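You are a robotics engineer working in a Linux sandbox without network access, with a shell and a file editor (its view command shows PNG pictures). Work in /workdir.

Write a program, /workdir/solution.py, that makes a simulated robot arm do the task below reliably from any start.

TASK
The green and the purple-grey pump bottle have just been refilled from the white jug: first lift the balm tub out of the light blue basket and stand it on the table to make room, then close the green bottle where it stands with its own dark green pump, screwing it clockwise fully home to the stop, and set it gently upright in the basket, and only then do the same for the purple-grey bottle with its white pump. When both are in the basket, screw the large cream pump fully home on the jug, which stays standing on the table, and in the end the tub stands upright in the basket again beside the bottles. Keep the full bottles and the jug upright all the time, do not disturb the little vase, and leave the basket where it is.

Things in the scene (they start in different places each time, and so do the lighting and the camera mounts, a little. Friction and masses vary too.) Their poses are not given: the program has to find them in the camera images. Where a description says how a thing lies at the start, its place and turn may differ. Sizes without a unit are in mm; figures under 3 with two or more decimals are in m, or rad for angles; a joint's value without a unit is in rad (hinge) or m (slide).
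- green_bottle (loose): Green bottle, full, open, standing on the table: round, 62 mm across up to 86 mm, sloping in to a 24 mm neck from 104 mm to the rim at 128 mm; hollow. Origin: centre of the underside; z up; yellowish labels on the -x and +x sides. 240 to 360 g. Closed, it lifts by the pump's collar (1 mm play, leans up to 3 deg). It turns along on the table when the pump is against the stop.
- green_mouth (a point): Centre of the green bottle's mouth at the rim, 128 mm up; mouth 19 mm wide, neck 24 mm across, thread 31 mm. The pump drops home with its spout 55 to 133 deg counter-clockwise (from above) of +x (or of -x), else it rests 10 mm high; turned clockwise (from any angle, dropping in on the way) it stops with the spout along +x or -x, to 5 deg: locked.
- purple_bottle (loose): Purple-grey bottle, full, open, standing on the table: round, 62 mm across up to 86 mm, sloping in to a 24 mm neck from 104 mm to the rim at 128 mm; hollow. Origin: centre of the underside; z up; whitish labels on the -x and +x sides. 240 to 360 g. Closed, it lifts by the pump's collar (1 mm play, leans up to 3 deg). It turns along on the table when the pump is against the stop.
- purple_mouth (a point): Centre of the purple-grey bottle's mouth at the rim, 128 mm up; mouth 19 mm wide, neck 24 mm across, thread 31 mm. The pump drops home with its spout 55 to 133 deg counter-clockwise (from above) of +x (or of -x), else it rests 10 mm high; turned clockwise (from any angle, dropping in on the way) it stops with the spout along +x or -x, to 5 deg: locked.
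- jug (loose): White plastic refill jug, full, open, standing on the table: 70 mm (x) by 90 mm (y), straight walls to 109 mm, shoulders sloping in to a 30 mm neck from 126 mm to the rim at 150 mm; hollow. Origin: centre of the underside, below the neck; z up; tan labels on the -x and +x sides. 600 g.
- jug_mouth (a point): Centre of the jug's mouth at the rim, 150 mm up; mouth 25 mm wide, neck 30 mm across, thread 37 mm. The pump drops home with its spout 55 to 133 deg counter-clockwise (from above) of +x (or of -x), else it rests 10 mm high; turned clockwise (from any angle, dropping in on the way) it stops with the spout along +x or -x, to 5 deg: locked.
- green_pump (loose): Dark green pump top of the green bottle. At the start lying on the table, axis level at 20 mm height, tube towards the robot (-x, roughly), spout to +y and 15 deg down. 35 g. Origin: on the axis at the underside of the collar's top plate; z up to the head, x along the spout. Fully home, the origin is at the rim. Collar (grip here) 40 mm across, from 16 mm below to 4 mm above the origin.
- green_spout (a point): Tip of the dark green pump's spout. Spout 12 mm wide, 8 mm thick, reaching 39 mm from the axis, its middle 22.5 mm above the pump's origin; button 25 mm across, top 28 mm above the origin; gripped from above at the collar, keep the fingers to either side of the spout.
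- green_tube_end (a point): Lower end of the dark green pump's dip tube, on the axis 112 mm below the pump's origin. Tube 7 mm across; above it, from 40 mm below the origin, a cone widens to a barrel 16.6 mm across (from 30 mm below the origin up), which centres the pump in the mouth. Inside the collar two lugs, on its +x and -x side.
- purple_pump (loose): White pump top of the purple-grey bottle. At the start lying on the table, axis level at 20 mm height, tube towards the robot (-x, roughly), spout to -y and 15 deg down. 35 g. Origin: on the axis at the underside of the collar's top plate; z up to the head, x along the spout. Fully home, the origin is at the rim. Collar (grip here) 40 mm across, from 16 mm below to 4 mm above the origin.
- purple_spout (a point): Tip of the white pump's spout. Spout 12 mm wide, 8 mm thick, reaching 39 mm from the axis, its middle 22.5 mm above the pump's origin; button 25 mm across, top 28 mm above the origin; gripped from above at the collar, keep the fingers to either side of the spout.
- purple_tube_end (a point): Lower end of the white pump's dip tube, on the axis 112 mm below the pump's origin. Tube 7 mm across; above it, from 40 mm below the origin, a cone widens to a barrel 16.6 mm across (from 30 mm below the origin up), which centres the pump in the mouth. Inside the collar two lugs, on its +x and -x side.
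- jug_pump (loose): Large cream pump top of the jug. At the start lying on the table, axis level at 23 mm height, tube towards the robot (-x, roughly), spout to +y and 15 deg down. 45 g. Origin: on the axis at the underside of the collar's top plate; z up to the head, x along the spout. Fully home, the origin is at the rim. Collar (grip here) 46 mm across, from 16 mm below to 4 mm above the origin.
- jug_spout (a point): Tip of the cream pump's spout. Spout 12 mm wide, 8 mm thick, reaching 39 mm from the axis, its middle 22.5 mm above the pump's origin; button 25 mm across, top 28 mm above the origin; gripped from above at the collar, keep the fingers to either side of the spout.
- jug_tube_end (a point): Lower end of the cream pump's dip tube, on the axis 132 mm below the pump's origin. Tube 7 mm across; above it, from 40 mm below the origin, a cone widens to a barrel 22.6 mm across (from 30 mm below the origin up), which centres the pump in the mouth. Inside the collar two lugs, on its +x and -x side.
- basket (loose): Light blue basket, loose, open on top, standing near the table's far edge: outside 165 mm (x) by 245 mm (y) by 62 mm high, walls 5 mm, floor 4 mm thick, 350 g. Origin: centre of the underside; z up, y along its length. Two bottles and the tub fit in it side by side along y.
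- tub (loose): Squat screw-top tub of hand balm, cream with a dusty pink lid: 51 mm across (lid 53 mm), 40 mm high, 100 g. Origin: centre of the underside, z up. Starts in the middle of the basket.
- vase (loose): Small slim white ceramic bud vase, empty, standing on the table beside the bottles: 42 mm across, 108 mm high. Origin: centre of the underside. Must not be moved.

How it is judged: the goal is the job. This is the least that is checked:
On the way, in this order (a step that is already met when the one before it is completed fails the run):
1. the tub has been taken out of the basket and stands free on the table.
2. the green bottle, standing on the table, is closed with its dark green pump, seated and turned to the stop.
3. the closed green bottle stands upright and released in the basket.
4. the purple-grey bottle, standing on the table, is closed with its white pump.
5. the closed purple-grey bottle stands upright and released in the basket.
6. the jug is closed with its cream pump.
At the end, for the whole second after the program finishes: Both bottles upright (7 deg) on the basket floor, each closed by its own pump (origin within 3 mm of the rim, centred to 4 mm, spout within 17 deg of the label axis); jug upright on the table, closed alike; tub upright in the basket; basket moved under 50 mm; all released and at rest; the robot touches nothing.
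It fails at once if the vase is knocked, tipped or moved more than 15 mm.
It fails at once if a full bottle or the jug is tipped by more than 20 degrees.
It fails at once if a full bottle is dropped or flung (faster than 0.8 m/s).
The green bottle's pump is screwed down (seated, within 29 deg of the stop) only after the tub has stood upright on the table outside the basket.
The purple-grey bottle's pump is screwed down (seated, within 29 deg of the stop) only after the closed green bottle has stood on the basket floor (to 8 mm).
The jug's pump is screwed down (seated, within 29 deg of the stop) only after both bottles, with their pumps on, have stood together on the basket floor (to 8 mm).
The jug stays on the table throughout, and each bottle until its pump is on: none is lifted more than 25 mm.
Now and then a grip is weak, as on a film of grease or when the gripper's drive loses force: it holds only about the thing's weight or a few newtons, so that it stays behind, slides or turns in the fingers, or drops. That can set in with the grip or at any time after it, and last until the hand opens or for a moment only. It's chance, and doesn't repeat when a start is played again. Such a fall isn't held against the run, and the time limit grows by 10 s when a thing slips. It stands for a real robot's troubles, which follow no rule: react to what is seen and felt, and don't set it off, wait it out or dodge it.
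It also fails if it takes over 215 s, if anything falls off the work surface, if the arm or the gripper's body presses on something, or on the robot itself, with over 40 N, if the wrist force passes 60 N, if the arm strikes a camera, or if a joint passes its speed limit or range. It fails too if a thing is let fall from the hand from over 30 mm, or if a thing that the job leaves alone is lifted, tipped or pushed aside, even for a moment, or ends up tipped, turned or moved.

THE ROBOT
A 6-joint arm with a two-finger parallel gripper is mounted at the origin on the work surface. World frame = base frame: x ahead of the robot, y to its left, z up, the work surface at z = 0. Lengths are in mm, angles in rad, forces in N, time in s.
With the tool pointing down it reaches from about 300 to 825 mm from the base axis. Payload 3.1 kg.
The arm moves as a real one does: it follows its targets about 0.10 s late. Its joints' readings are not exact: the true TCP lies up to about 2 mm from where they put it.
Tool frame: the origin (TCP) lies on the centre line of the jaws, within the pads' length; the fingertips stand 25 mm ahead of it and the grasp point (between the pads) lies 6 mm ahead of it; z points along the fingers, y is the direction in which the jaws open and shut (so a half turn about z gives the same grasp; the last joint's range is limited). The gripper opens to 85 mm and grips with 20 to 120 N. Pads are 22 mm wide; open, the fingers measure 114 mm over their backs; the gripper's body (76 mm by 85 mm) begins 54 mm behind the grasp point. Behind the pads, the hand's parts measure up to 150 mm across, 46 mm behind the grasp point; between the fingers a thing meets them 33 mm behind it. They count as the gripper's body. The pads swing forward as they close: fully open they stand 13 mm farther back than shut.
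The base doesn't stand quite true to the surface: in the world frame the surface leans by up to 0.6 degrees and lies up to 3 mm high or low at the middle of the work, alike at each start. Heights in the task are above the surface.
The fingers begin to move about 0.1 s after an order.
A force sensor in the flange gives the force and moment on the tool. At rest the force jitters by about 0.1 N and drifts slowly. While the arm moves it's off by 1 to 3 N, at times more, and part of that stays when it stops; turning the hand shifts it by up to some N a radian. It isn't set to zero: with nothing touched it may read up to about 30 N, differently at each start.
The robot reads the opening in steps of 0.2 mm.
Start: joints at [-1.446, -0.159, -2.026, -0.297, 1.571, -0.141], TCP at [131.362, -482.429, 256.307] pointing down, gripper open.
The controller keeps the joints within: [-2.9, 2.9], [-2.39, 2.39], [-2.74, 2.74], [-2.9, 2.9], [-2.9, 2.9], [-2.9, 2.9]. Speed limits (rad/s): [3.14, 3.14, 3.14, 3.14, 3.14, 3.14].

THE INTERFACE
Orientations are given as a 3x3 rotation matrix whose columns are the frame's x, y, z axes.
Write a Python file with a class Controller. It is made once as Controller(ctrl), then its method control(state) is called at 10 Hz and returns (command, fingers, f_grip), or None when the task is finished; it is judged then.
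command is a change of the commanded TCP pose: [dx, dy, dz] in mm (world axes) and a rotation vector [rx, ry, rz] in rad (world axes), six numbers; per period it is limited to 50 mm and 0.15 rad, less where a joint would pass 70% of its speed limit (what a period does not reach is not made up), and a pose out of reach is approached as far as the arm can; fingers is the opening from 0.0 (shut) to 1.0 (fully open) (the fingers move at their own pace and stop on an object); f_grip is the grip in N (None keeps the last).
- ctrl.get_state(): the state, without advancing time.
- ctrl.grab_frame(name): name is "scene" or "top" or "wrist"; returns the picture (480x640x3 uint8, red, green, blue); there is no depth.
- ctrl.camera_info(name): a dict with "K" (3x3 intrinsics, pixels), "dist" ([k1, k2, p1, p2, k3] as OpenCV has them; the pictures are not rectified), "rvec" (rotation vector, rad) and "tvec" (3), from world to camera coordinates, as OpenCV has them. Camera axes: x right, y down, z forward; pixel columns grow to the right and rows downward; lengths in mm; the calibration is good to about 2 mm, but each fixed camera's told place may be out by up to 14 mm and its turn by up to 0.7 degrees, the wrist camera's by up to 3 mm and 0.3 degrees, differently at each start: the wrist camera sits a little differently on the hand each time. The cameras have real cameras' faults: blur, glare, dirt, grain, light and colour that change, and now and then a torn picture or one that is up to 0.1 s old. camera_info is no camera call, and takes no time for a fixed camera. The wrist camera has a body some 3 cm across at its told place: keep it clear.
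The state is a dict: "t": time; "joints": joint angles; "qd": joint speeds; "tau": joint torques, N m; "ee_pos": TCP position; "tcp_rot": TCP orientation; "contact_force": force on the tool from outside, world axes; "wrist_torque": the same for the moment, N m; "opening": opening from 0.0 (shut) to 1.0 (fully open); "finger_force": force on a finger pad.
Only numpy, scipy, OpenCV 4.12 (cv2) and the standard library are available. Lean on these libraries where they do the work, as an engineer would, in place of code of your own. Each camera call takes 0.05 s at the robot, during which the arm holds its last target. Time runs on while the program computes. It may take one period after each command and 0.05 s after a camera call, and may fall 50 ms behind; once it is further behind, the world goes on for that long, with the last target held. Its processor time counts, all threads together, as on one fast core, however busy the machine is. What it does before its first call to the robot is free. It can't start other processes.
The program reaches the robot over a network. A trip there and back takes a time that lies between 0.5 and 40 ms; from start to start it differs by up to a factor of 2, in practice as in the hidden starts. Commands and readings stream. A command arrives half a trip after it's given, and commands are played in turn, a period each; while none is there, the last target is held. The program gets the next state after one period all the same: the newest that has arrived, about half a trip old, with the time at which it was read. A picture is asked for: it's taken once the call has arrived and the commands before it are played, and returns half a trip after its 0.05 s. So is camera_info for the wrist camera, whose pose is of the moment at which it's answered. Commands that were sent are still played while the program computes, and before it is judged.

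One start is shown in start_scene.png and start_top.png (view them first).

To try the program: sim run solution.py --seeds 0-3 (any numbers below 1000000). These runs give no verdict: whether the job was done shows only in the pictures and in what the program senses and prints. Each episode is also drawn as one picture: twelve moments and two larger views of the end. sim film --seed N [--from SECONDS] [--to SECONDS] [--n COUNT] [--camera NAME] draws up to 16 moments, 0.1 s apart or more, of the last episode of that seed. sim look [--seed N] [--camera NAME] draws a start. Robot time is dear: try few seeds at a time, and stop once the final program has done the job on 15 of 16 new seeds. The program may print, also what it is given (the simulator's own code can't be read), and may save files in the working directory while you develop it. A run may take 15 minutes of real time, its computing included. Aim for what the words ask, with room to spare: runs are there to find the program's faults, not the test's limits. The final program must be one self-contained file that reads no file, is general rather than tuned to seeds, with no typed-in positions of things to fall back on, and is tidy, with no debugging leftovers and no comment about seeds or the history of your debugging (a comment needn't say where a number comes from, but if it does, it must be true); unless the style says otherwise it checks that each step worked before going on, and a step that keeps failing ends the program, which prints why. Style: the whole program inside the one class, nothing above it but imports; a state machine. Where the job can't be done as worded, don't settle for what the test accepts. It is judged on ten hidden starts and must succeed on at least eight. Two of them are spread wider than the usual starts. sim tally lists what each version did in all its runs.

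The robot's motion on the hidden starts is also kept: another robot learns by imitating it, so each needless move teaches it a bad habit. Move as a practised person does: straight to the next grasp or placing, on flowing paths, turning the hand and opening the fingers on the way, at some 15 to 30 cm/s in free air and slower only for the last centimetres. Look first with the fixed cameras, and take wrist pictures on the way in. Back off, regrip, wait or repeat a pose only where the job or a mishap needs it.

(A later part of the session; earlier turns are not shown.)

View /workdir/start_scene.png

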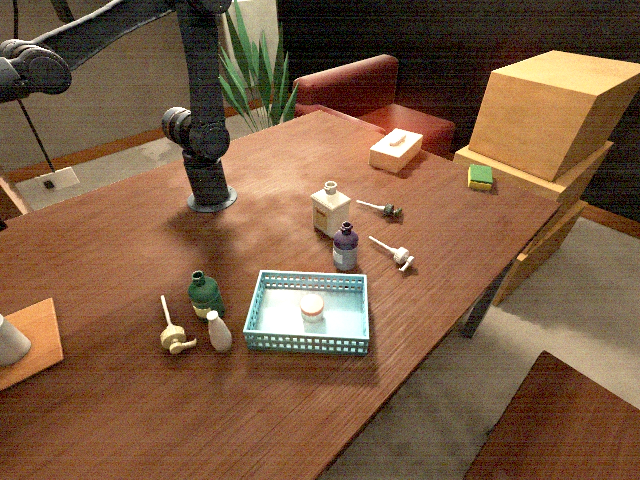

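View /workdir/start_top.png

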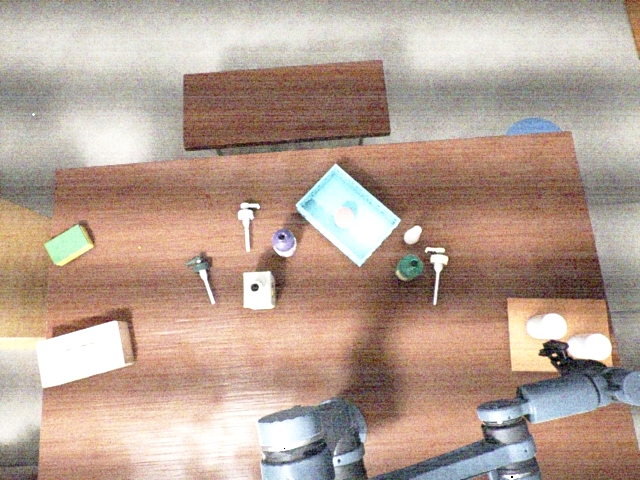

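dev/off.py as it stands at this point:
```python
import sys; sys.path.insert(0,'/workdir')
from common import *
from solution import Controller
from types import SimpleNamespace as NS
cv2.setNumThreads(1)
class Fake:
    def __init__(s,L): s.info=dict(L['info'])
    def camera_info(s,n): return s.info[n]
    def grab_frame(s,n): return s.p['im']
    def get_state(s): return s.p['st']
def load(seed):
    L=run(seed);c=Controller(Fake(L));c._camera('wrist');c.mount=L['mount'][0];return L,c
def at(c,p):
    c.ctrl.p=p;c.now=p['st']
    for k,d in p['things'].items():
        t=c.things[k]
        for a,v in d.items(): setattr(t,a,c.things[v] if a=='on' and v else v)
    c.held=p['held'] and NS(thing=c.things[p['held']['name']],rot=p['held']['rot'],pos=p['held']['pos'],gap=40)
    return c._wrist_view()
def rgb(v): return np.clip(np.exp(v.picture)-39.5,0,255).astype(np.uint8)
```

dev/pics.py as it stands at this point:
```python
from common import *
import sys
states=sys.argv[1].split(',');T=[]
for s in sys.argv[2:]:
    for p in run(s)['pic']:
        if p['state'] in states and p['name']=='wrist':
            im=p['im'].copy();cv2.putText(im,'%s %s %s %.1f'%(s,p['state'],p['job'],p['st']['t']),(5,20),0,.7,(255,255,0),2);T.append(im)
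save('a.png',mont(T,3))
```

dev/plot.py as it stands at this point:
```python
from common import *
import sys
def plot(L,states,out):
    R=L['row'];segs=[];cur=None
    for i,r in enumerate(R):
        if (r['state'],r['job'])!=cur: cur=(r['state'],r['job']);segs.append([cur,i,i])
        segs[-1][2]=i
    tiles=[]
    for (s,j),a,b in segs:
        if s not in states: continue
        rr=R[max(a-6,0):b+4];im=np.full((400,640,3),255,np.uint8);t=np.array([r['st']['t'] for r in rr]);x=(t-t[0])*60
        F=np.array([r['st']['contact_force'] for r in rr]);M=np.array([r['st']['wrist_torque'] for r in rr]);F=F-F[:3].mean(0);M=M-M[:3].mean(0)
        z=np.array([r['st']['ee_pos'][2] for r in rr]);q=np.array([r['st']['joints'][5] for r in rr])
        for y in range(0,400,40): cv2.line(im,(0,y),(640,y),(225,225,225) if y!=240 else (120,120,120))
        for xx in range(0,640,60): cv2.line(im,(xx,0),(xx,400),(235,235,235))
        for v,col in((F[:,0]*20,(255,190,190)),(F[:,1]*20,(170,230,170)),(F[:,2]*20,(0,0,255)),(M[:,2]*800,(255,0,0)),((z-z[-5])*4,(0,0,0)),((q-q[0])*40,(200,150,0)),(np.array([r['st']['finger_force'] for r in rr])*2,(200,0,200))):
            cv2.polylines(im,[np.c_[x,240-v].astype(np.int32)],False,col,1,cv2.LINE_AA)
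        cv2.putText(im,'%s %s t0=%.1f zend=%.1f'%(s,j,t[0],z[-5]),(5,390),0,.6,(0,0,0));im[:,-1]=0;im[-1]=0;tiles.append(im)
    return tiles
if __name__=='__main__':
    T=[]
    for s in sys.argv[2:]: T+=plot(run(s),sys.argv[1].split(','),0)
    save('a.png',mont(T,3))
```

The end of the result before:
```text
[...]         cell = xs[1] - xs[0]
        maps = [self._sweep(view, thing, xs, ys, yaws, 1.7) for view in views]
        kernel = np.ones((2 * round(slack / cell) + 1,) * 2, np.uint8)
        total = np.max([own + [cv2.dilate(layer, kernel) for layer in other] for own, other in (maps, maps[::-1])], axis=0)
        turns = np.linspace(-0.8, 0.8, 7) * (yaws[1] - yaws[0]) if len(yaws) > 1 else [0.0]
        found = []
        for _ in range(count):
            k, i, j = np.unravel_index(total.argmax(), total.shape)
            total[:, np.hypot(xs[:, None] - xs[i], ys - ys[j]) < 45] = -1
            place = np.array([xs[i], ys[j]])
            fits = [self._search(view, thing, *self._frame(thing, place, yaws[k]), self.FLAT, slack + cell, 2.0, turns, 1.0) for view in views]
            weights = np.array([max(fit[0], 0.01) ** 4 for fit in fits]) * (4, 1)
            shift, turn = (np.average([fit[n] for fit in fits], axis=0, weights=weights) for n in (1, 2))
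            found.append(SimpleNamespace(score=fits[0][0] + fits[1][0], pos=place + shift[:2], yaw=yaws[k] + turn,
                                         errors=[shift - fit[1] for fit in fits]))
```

```bash
cd /workdir/dev; cat > u1.py <<'E'
from off import *
L,c=load(5)
for r in L['row']:
    if r['st']['t']>64.5:
        p=r['pose'];_,j,f,ok=c._arm(p[None])
        print('%.1f'%r['st']['t'],r['state'],p.round(2),j[0].round(2),np.round(r['st']['joints'],2),f[0].round(),ok[0])
p=L['pic'][-1]; print({k:(v['pos'].round(),round(float(v['yaw']),2)) for k,v in p['things'].items()})
E
python3 u1.py; python3 pics.py carry_pump 0 1 5
```

View /workdir/pics/film_46_0.png

```text
64.6 insert [481.71 229.01 170.17   0.73  -0.32   2.81] [ 0.43  0.5  -1.28  0.52  1.25  2.81] [0.4  2.06 1.77 1.94 1.2  2.73] [434. 278. 456.] True
64.7 insert [481.71 229.01 168.12   0.73  -0.32   2.81] [ 0.43  0.5  -1.29  0.51  1.25  2.81] [0.4  2.07 1.78 1.94 1.21 2.73] [434. 278. 454.] True
64.8 insert [481.71 229.01 168.12   0.73  -0.32   2.81] [ 0.43  0.5  -1.29  0.51  1.25  2.81] [0.4  2.08 1.78 1.93 1.2  2.73] [434. 278. 454.] True
64.9 insert [481.71 229.01 168.12   0.73  -0.32   2.81] [ 0.43  0.5  -1.29  0.51  1.25  2.81] [0.4  2.09 1.79 1.93 1.2  2.73] [434. 278. 454.] True
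65.0 insert [481.71 229.01 168.12   0.73  -0.32   2.81] [ 0.43  0.5  -1.29  0.51  1.25  2.81] [0.4  2.09 1.79 1.93 1.21 2.73] [434. 278. 454.] True
65.1 insert [481.71 229.01 168.12   0.73  -0.32   2.81] [ 0.43  0.5  -1.29  0.51  1.25  2.81] [0.4  2.09 1.79 1.93 1.21 2.73] [434. 278. 454.] True
65.2 regrip [482.35 229.81 169.15   0.73  -0.32   2.81] [ 0.43  0.5  -1.28  0.52  1.25  2.81] [0.4  2.09 1.79 1.93 1.21 2.73] [435. 279. 455.] True
65.3 regrip [484.28 232.19 172.21   0.73  -0.32   2.81] [ 0.44  0.51 -1.26  0.53  1.26  2.81] [0.4  2.09 1.79 1.93 1.21 2.73] [437. 281. 458.] True
65.4 regrip [488.14 236.95 178.34   0.73  -0.31   2.81] [ 0.44  0.53 -1.22  0.56  1.26  2.81] [0.4  2.09 1.78 1.93 1.21 2.73] [441. 285. 464.] True
65.5 regrip [492.59 242.45 185.64   0.73  -0.31   2.8 ] [ 0.44  0.54 -1.18  0.58  1.26  2.8 ] [0.4  2.08 1.77 1.92 1.21 2.73] [445. 290. 471.] True
65.6 regrip [496.25 246.98 192.15   0.73  -0.3    2.76] [ 0.45  0.55 -1.15  0.6   1.27  2.76] [0.4  2.06 1.74 1.92 1.21 2.73] [448. 293. 478.] True
65.7 regrip [497.73 248.83 195.9    0.71  -0.3    2.67] [ 0.45  0.54 -1.14  0.59  1.27  2.67] [0.4  2.03 1.71 1.91 1.22 2.72] [447. 292. 482.] True
65.8 regrip [497.65 248.77 197.7    0.69  -0.29   2.55] [ 0.44  0.53 -1.17  0.57  1.28  2.55] [0.41 2.01 1.68 1.9  1.22 2.68] [443. 288. 483.] True
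65.9 regrip [496.77 247.72 198.49   0.67  -0.28   2.4 ] [ 0.44  0.5  -1.2   0.54  1.29  2.4 ] [0.41 2.   1.68 1.9  1.24 2.59] [438. 283. 484.] True
66.0 regrip [495.84 246.59 199.2    0.65  -0.27   2.26] [ 0.43  0.48 -1.23  0.51  1.3   2.26] [0.41 2.   1.69 1.89 1.25 2.47] [432. 278. 484.] True
66.1 regrip [494.9  245.47 199.91   0.63  -0.26   2.12] [ 0.43  0.46 -1.26  0.48  1.31  2.12] [0.4  2.   1.71 1.89 1.26 2.33] [427. 273. 484.] True
66.2 regrip [493.97 244.36 200.61   0.6   -0.25   1.98] [ 0.43  0.43 -1.3   0.44  1.32  1.98] [0.4  2.   1.74 1.88 1.28 2.18] [421. 268. 484.] True
66.3 regrip [493.03 243.24 201.32   0.58  -0.24   1.84] [ 0.42  0.41 -1.33  0.41  1.33  1.84] [0.39 2.   1.76 1.88 1.3  2.04] [416. 263. 484.] True
66.4 regrip [492.1  242.12 202.03   0.56  -0.23   1.69] [ 0.42  0.39 -1.36  0.38  1.34  1.69] [0.38 2.01 1.78 1.88 1.3  1.9 ] [410. 258. 483.] True
66.5 regrip [491.17 241.01 202.74   0.54  -0.22   1.55] [ 0.41  0.37 -1.39  0.35  1.35  1.55] [0.36 2.01 1.8  1.87 1.32 1.76] [404. 253. 483.] True
66.6 regrip [490.24 239.89 203.44   0.52  -0.21   1.41] [ 0.41  0.35 -1.42  0.32  1.36  1.41] [0.35 2.01 1.82 1.87 1.33 1.62] [399. 249. 482.] True
66.7 regrip [489.31 238.78 204.15   0.49  -0.2    1.27] [ 0.4   0.33 -1.45  0.29  1.37  1.27] [0.35 2.02 1.84 1.87 1.35 1.47] [393. 244. 482.] True
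66.8 regrip [488.38 237.66 204.86   0.47  -0.2    1.13] [ 0.4   0.31 -1.48  0.26  1.37  1.13] [0.34 2.02 1.85 1.87 1.36 1.33] [388. 239. 481.] True
66.9 regrip [487.45 236.55 205.56   0.45  -0.19   0.99] [ 0.39  0.29 -1.51  0.23  1.38  0.99] [0.33 2.02 1.87 1.87 1.37 1.19] [382. 235. 480.] True
67.0 regrip [486.52 235.44 206.26   0.43  -0.18   0.85] [ 0.39  0.27 -1.54  0.2   1.39  0.85] [0.32 2.03 1.89 1.87 1.39 1.04] [376. 230. 478.] True
67.1 regrip [485.6  234.33 206.97   0.41  -0.17   0.7 ] [ 0.38  0.25 -1.57  0.17  1.4   0.7 ] [0.32 2.03 1.9  1.87 1.4  0.9 ] [371. 225. 477.] True
67.2 regrip [484.67 233.22 207.67   0.38  -0.16   0.56] [ 0.38  0.23 -1.6   0.13  1.41  0.56] [0.31 2.03 1.92 1.87 1.41 0.76] [365. 221. 475.] True
67.3 regrip [483.75 232.11 208.37   0.36  -0.15   0.42] [ 0.37  0.21 -1.62  0.1   1.42  0.42] [0.3  2.04 1.93 1.87 1.42 0.62] [359. 217. 474.] True
67.4 regrip [482.82 231.01 209.07   0.34  -0.14   0.28] [ 0.37  0.19 -1.65  0.07  1.43  0.28] [0.3  2.04 1.95 1.87 1.44 0.48] [354. 212. 472.] True
67.5 regrip [481.9  229.9  209.77   0.32  -0.13   0.14] [ 0.36  0.17 -1.68  0.04  1.44  0.14] [0.29 2.04 1.97 1.87 1.44 0.34] [348. 208. 470.] True
67.6 regrip [480.97 228.8  210.47   0.3   -0.12   0.  ] [ 0.36  0.15 -1.71  0.01  1.45  0.  ] [0.29 2.05 1.98 1.86 1.45 0.2 ] [343. 204. 468.] True
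67.7 regrip [480.05 227.69 211.17   0.28  -0.11  -0.14] [ 0.35  0.13 -1.73 -0.02  1.46 -0.14] [0.28 2.05 2.   1.86 1.46 0.06] [337. 200. 466.] True
67.8 regrip [479.13 226.59 211.87   0.25  -0.11  -0.28] [ 0.35  0.11 -1.76 -0.05  1.47 -0.28] [ 0.28  2.06  2.02  1.86  1.46 -0.08] [331. 196. 464.] True
67.9 regrip [478.21 225.49 212.57   0.23  -0.1   -0.42] [ 0.35  0.1  -1.79 -0.08  1.47 -0.42] [ 0.28  2.06  2.04  1.86  1.47 -0.22] [326. 192. 461.] True
68.0 regrip [477.29 224.39 213.27   0.21  -0.09  -0.56] [ 0.34  0.08 -1.81 -0.11  1.48 -0.56] [ 0.27  2.07  2.05  1.85  1.47 -0.36] [320. 188. 459.] True
68.1 regrip [476.38 223.29 213.96   0.19  -0.08  -0.7 ] [ 0.34  0.06 -1.84 -0.14  1.49 -0.7 ] [ 0.27  2.07  2.07  1.85  1.47 -0.5 ] [315. 184. 456.] True
68.2 regrip [475.46 222.19 214.66   0.17  -0.07  -0.84] [ 0.33  0.05 -1.86 -0.17  1.5  -0.84] [ 0.27  2.08  2.1   1.85  1.48 -0.64] [310. 180. 453.] True
68.3 regrip [474.54 221.09 215.36   0.14  -0.06  -0.98] [ 0.33  0.03 -1.89 -0.2   1.51 -0.98] [ 0.26  2.09  2.12  1.84  1.48 -0.78] [304. 177. 450.] True
68.4 regrip [473.63 220.   216.05   0.12  -0.05  -1.12] [ 0.32  0.01 -1.92 -0.24  1.52 -1.12] [ 0.26  2.1   2.14  1.83  1.48 -0.92] [299. 173. 447.] True
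68.5 regrip [472.71 218.9  216.74   0.1   -0.04  -1.26] [ 0.32 -0.   -1.94 -0.27  1.53 -1.26] [ 0.26  2.1   2.16  1.83  1.48 -1.06] [294. 170. 444.] True
68.6 regrip [471.8  217.81 217.44   0.08  -0.03  -1.39] [ 0.31 -0.02 -1.97 -0.3   1.54 -1.39] [ 0.25  2.11  2.19  1.82  1.49 -1.19] [288. 166. 441.] True
68.7 regrip [470.89 216.72 218.13   0.06  -0.02  -1.53] [ 0.31 -0.03 -1.99 -0.33  1.55 -1.53] [ 0.25  2.13  2.21  1.81  1.49 -1.33] [283. 163. 437.] True
68.8 regrip [470.01 215.66 217.92   0.04  -0.02  -1.67] [ 0.3  -0.04 -2.02 -0.36  1.56 -1.67] [ 0.25  2.14  2.24  1.8   1.5  -1.47] [278. 160. 433.] True
68.9 regrip [469.26 214.76 215.82   0.02  -0.01  -1.78] [ 0.3  -0.05 -2.04 -0.4   1.56 -1.78] [ 0.24  2.14  2.27  1.78  1.5  -1.61] [274. 157. 427.] True
{'basket': (array([ 609., -104.]), 2.49), 'tub': (array([430., -20.]), 0.0), 'green': (array([628., -28.]), -0.34), 'purple': (array([ 647., -107.]), 0.7), 'jug': (array([471., 214.]), 0.2), 'green_pump': (array([628., -28.]), -0.34), 'jug_pump': (array([533., 368.]), 0.05), 'purple_pump': (array([ 647., -107.]), 0.7), 'vase': (array([ 321., -363.]), 0.0)}
```

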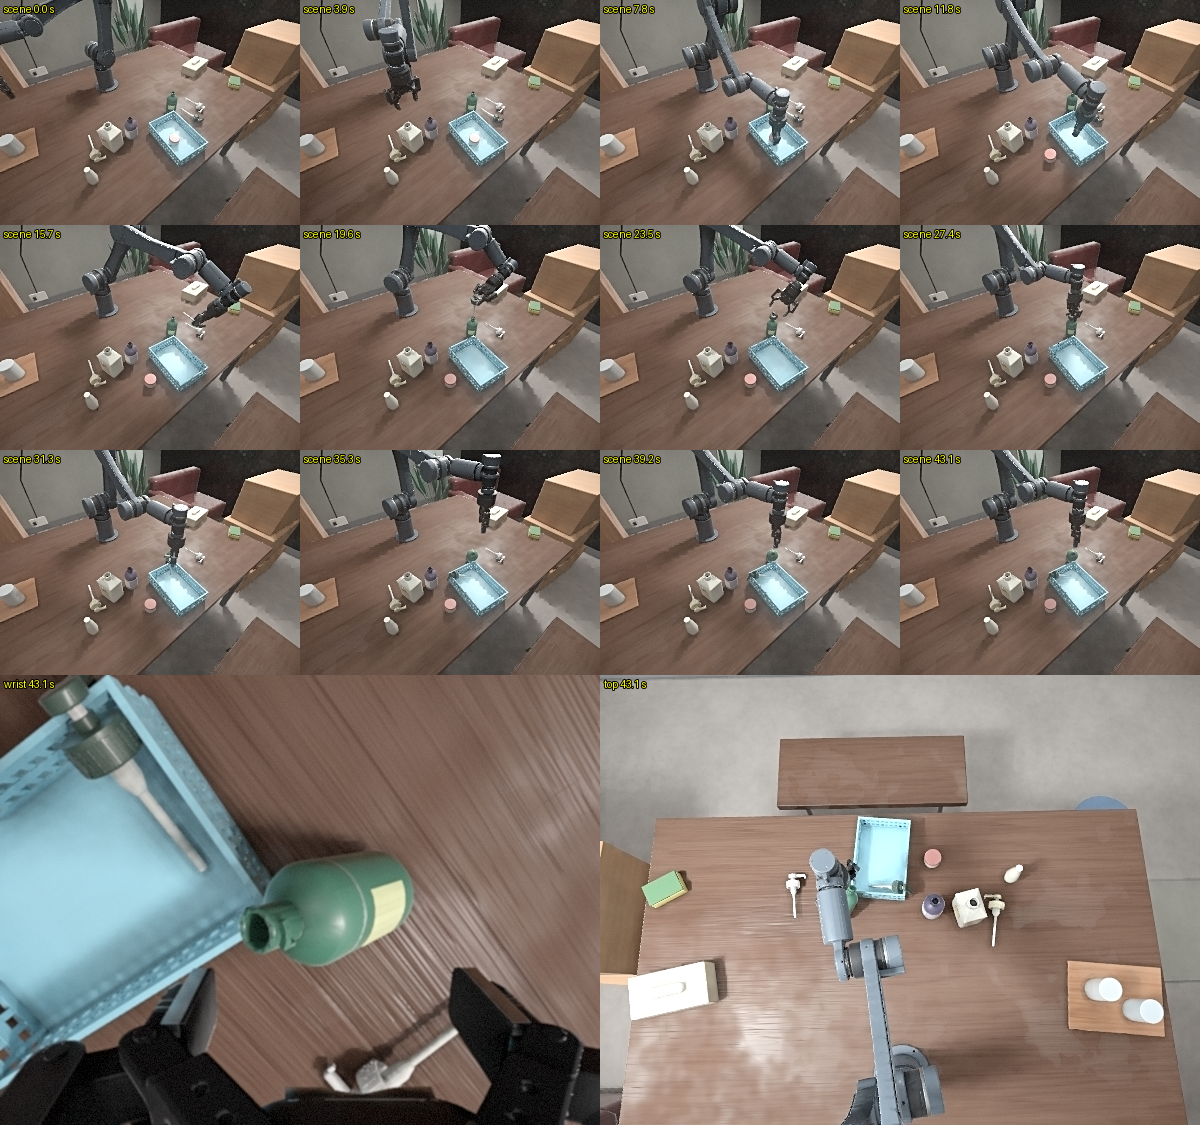

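```bash
cd /workdir/dev; cat > u1.py <<'E'
from off import *
L,c=load(5)
for r in L['row']:
    if 57<r['st']['t']<62:
        p=r['pose'];_,j,f,ok=c._arm(p[None])
        print('%.1f'%r['st']['t'],r['state'],p.round(2),j[0].round(2),np.round(r['st']['joints'],2),np.round(r['st']['ee_pos']),ok[0])
for s in (0,1,4,5,2,3,1000,1001,1004,1005):
    R=run(s)['row'];print(s,max(r['st']['joints'][2] for r in R if r['st']['t']<200))
E
python3 u1.py; python3 plot.py screw,stow 0 1 4 5; cp a.png b.png;  python3 pics.py carry_pump 0 4 5
```

View /workdir/dev/b.png

View /workdir/dev/a.png

```text
57.0 pick_pump [554.26 368.51  57.73   0.6    0.21   0.3 ] [ 0.41  0.87 -1.01  0.28  1.78  0.3 ] [ 0.39  0.92 -0.87  0.38  1.78  0.29] [579. 362.  78.] True
57.1 pick_pump [547.27 368.19  48.1    0.6    0.22   0.31] [ 0.42  0.86 -1.06  0.25  1.79  0.31] [ 0.4   0.9  -0.94  0.33  1.78  0.3 ] [569. 361.  66.] True
57.2 pick_pump [541.28 367.91  39.85   0.59   0.22   0.31] [ 0.42  0.85 -1.1   0.21  1.79  0.31] [ 0.4   0.88 -1.    0.29  1.78  0.3 ] [560. 362.  55.] True
57.4 pick_pump [536.91 367.71  33.82   0.59   0.22   0.31] [ 0.42  0.85 -1.12  0.19  1.79  0.31] [ 0.41  0.87 -1.05  0.25  1.79  0.3 ] [553. 362.  45.] True
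57.5 pick_pump [534.09 367.58  29.94   0.59   0.22   0.31] [ 0.42  0.85 -1.14  0.18  1.79  0.31] [ 0.41  0.86 -1.09  0.22  1.79  0.3 ] [546. 362.  37.] True
57.5 pick_pump [532.76 367.52  28.11   0.59   0.22   0.31] [ 0.42  0.85 -1.15  0.17  1.79  0.31] [ 0.41  0.86 -1.11  0.2   1.79  0.31] [541. 362.  31.] True
57.6 pick_pump [532.26 367.5   27.42   0.59   0.22   0.31] [ 0.42  0.85 -1.15  0.17  1.79  0.31] [ 0.42  0.85 -1.13  0.18  1.79  0.31] [538. 363.  28.] True
57.8 pick_pump [532.21 367.5   27.35   0.59   0.22   0.31] [ 0.42  0.85 -1.15  0.17  1.79  0.31] [ 0.42  0.85 -1.14  0.17  1.79  0.31] [535. 365.  27.] True
57.9 pick_pump [532.21 367.5   27.35   0.59   0.22   0.31] [ 0.42  0.85 -1.15  0.17  1.79  0.31] [ 0.42  0.85 -1.15  0.17  1.79  0.31] [533. 367.  27.] True
58.0 pick_pump [532.21 367.5   27.35   0.59   0.22   0.31] [ 0.42  0.85 -1.15  0.17  1.79  0.31] [ 0.43  0.85 -1.15  0.17  1.79  0.31] [532. 368.  27.] True
58.0 pick_pump [532.21 367.5   27.35   0.59   0.22   0.31] [ 0.42  0.85 -1.15  0.17  1.79  0.31] [ 0.43  0.85 -1.15  0.17  1.79  0.31] [532. 368.  27.] True
58.1 pick_pump [532.21 367.5   27.35   0.59   0.22   0.31] [ 0.42  0.85 -1.15  0.17  1.79  0.31] [ 0.43  0.85 -1.15  0.17  1.79  0.31] [532. 368.  28.] True
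58.2 carry_pump [532.21 367.5   28.36   0.59   0.22   0.31] [ 0.42  0.84 -1.15  0.17  1.79  0.31] [ 0.43  0.85 -1.15  0.17  1.79  0.31] [532. 368.  28.] True
58.4 carry_pump [532.21 367.5   31.4    0.59   0.22   0.31] [ 0.42  0.84 -1.15  0.18  1.79  0.31] [ 0.43  0.85 -1.15  0.17  1.79  0.31] [532. 368.  28.] True
58.5 carry_pump [532.21 367.5   37.46   0.59   0.22   0.31] [ 0.42  0.83 -1.14  0.19  1.79  0.31] [ 0.43  0.84 -1.15  0.17  1.79  0.31] [532. 368.  28.] True
58.5 carry_pump [532.22 367.79  45.87   0.6    0.22   0.32] [ 0.43  0.82 -1.13  0.21  1.79  0.32] [ 0.43  0.84 -1.15  0.17  1.79  0.31] [532. 368.  31.] True
58.6 carry_pump [532.27 368.81  56.04   0.6    0.21   0.36] [ 0.43  0.82 -1.11  0.24  1.78  0.36] [ 0.43  0.83 -1.15  0.19  1.79  0.31] [530. 367.  35.] True
58.8 carry_pump [532.37 370.96  67.42   0.61   0.2    0.44] [ 0.44  0.82 -1.07  0.29  1.77  0.44] [ 0.43  0.82 -1.14  0.21  1.79  0.33] [530. 367.  43.] True
58.9 carry_pump [532.52 374.09  79.84   0.62   0.18   0.55] [ 0.45  0.83 -1.01  0.35  1.75  0.55] [ 0.43  0.82 -1.11  0.24  1.78  0.37] [532. 367.  55.] True
59.0 carry_pump [532.7  377.77  92.85   0.64   0.15   0.68] [ 0.46  0.85 -0.94  0.42  1.72  0.68] [ 0.43  0.82 -1.07  0.29  1.77  0.44] [533. 368.  67.] True
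59.0 carry_pump [532.88 381.58 106.02   0.66   0.13   0.82] [ 0.47  0.87 -0.87  0.49  1.7   0.82] [ 0.44  0.82 -1.02  0.35  1.75  0.55] [535. 373.  84.] True
59.1 carry_pump [533.06 385.4  119.22   0.67   0.1    0.96] [ 0.49  0.89 -0.78  0.57  1.67  0.96] [ 0.46  0.83 -0.95  0.42  1.73  0.68] [535. 376.  98.] True
59.2 carry_pump [533.24 389.19 132.3    0.69   0.08   1.1 ] [ 0.5   0.92 -0.68  0.65  1.65  1.1 ] [ 0.47  0.86 -0.87  0.49  1.7   0.81] [535. 380. 111.] True
59.4 carry_pump [533.42 392.87 145.03   0.71   0.05   1.23] [ 0.51  0.96 -0.58  0.74  1.62  1.23] [ 0.48  0.88 -0.79  0.57  1.68  0.95] [535. 384. 125.] True
59.5 carry_pump [533.59 396.38 157.16   0.72   0.03   1.36] [ 0.52  1.01 -0.45  0.83  1.6   1.36] [ 0.5   0.91 -0.69  0.65  1.65  1.09] [535. 388. 138.] True
59.5 carry_pump [533.75 399.77 168.87   0.74   0.     1.48] [ 0.54  1.09 -0.28  0.94  1.58  1.48] [ 0.51  0.95 -0.58  0.73  1.63  1.22] [535. 392. 151.] False
59.6 carry_pump [533.91 403.18 180.66   0.75  -0.02   1.6 ] [ 0.55  1.22 -0.    1.1   1.55  1.6 ] [ 0.52  1.   -0.45  0.82  1.6   1.35] [536. 395. 163.] False
59.8 carry_pump [534.08 406.76 193.02   0.77  -0.04   1.73] [ 0.56  1.21 -0.    1.13  1.53  1.73] [ 0.53  1.08 -0.28  0.93  1.58  1.47] [536. 399. 175.] False
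59.9 carry_pump [534.26 410.51 205.96   0.78  -0.07   1.87] [ 0.57  1.19 -0.    1.16  1.5   1.87] [ 0.54  1.15 -0.12  1.04  1.56  1.57] [534. 401. 183.] False
60.0 carry_pump [534.45 414.35 219.24   0.8   -0.09   2.  ] [ 0.58  1.18 -0.    1.19  1.48  2.  ] [ 0.55  1.16 -0.09  1.07  1.54  1.7 ] [528. 398. 189.] False
60.0 carry_pump [534.63 418.22 232.62   0.82  -0.12   2.14] [ 0.6   1.17 -0.    1.22  1.45  2.14] [ 0.56  1.15 -0.09  1.09  1.51  1.83] [520. 397. 195.] False
60.1 carry_pump [534.82 422.1  246.01   0.84  -0.14   2.28] [ 0.61  1.16 -0.    1.25  1.43  2.28] [ 0.58  1.13 -0.09  1.12  1.49  1.97] [513. 397. 206.] False
60.2 carry_pump [535.   425.98 259.42   0.85  -0.17   2.42] [ 0.62  1.15 -0.    1.28  1.4   2.42] [ 0.59  1.12 -0.09  1.14  1.46  2.11] [505. 395. 216.] False
60.4 carry_pump [535.19 429.87 272.85   0.87  -0.2    2.56] [ 0.63  1.14 -0.    1.3   1.38  2.56] [ 0.6   1.1  -0.1   1.17  1.43  2.25] [498. 392. 225.] False
60.5 carry_pump [535.37 433.62 285.82   0.89  -0.22   2.7 ] [ 0.64  1.13 -0.    1.33  1.35  2.7 ] [ 0.62  1.09 -0.1   1.19  1.4   2.39] [490. 390. 234.] False
60.5 carry_pump [535.52 436.81 296.85   0.9   -0.24   2.82] [ 0.65  1.12 -0.    1.35  1.33  2.82] [ 0.63  1.08 -0.1   1.22  1.37  2.52] [483. 387. 243.] False
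60.6 carry_pump [535.62 439.01 304.42   0.91  -0.26   2.9 ] [ 0.66  1.11 -0.    1.37  1.31  2.9 ] [ 0.64  1.07 -0.09  1.25  1.34  2.66] [476. 385. 249.] False
60.8 carry_pump [535.67 440.03 307.98   0.91  -0.26   2.93] [ 0.66  1.11 -0.    1.38  1.31  2.93] [ 0.65  1.07 -0.06  1.29  1.32  2.77] [470. 383. 260.] False
60.9 carry_pump [535.69 440.33 309.01   0.92  -0.27   2.94] [ 0.67  1.11 -0.    1.38  1.31  2.94] [ 0.67  1.08 -0.01  1.32  1.3   2.85] [465. 384. 268.] False
61.0 carry_pump [535.69 440.33 309.01   0.92  -0.27   2.94] [ 0.67  1.11 -0.    1.38  1.31  2.94] [ 0.67  1.08 -0.    1.34  1.29  2.89] [461. 385. 270.] False
61.0 carry_pump [535.69 440.33 309.01   0.92  -0.27   2.94] [ 0.67  1.11 -0.    1.38  1.31  2.94] [ 0.67  1.09 -0.    1.34  1.28  2.89] [463. 382. 270.] False
61.1 insert [534.9  437.44 309.05   0.91  -0.27   2.94] [ 0.66  1.11 -0.    1.38  1.3   2.94] [ 0.67  1.09 -0.    1.34  1.28  2.89] [465. 380. 268.] False
61.4 insert [532.53 428.76 309.19   0.91  -0.27   2.94] [ 0.66  1.1  -0.    1.38  1.3   2.94] [0.67 1.11 0.03 1.36 1.28 2.89] [466. 379. 267.] False
61.5 insert [527.8  411.39 309.48   0.89  -0.27   2.92] [ 0.64  1.09 -0.    1.37  1.3   2.92] [0.67 1.18 0.18 1.43 1.28 2.89] [464. 378. 267.] False
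61.6 insert [521.49 388.24 309.86   0.87  -0.28   2.91] [ 0.62  1.07 -0.    1.37  1.29  2.91] [0.67 1.27 0.36 1.51 1.27 2.89] [459. 373. 267.] False
61.7 insert [514.64 363.11 310.27   0.85  -0.28   2.89] [ 0.6   1.06 -0.    1.36  1.29  2.89] [0.65 1.36 0.56 1.61 1.27 2.89] [456. 355. 267.] False
61.8 insert [508.33 339.96 310.64   0.83  -0.29   2.88] [ 0.57  1.04 -0.    1.36  1.28  2.88] [0.62 1.44 0.75 1.7  1.26 2.87] [450. 333. 268.] False
61.9 insert [502.86 319.87 310.97   0.81  -0.3    2.87] [ 0.55  1.02 -0.    1.36  1.28  2.87] [0.6  1.5  0.91 1.78 1.25 2.85] [444. 308. 268.] False
62.0 insert [497.85 301.5  311.27   0.8   -0.3    2.85] [ 0.53  0.83 -0.35  1.19  1.27  2.85] [0.57 1.55 1.04 1.84 1.25 2.84] [438. 284. 268.] True
0 -0.8215781002866002
1 -0.28186234243396596
4 -0.002082585404015772
5 2.2675251830637433
2 -0.5680360542212348
3 -0.9501800095580069
1000 -0.8360385108275459
1001 -1.0041811147439157
1004 -0.46255561525536765
1005 -1.1539173548983548
```

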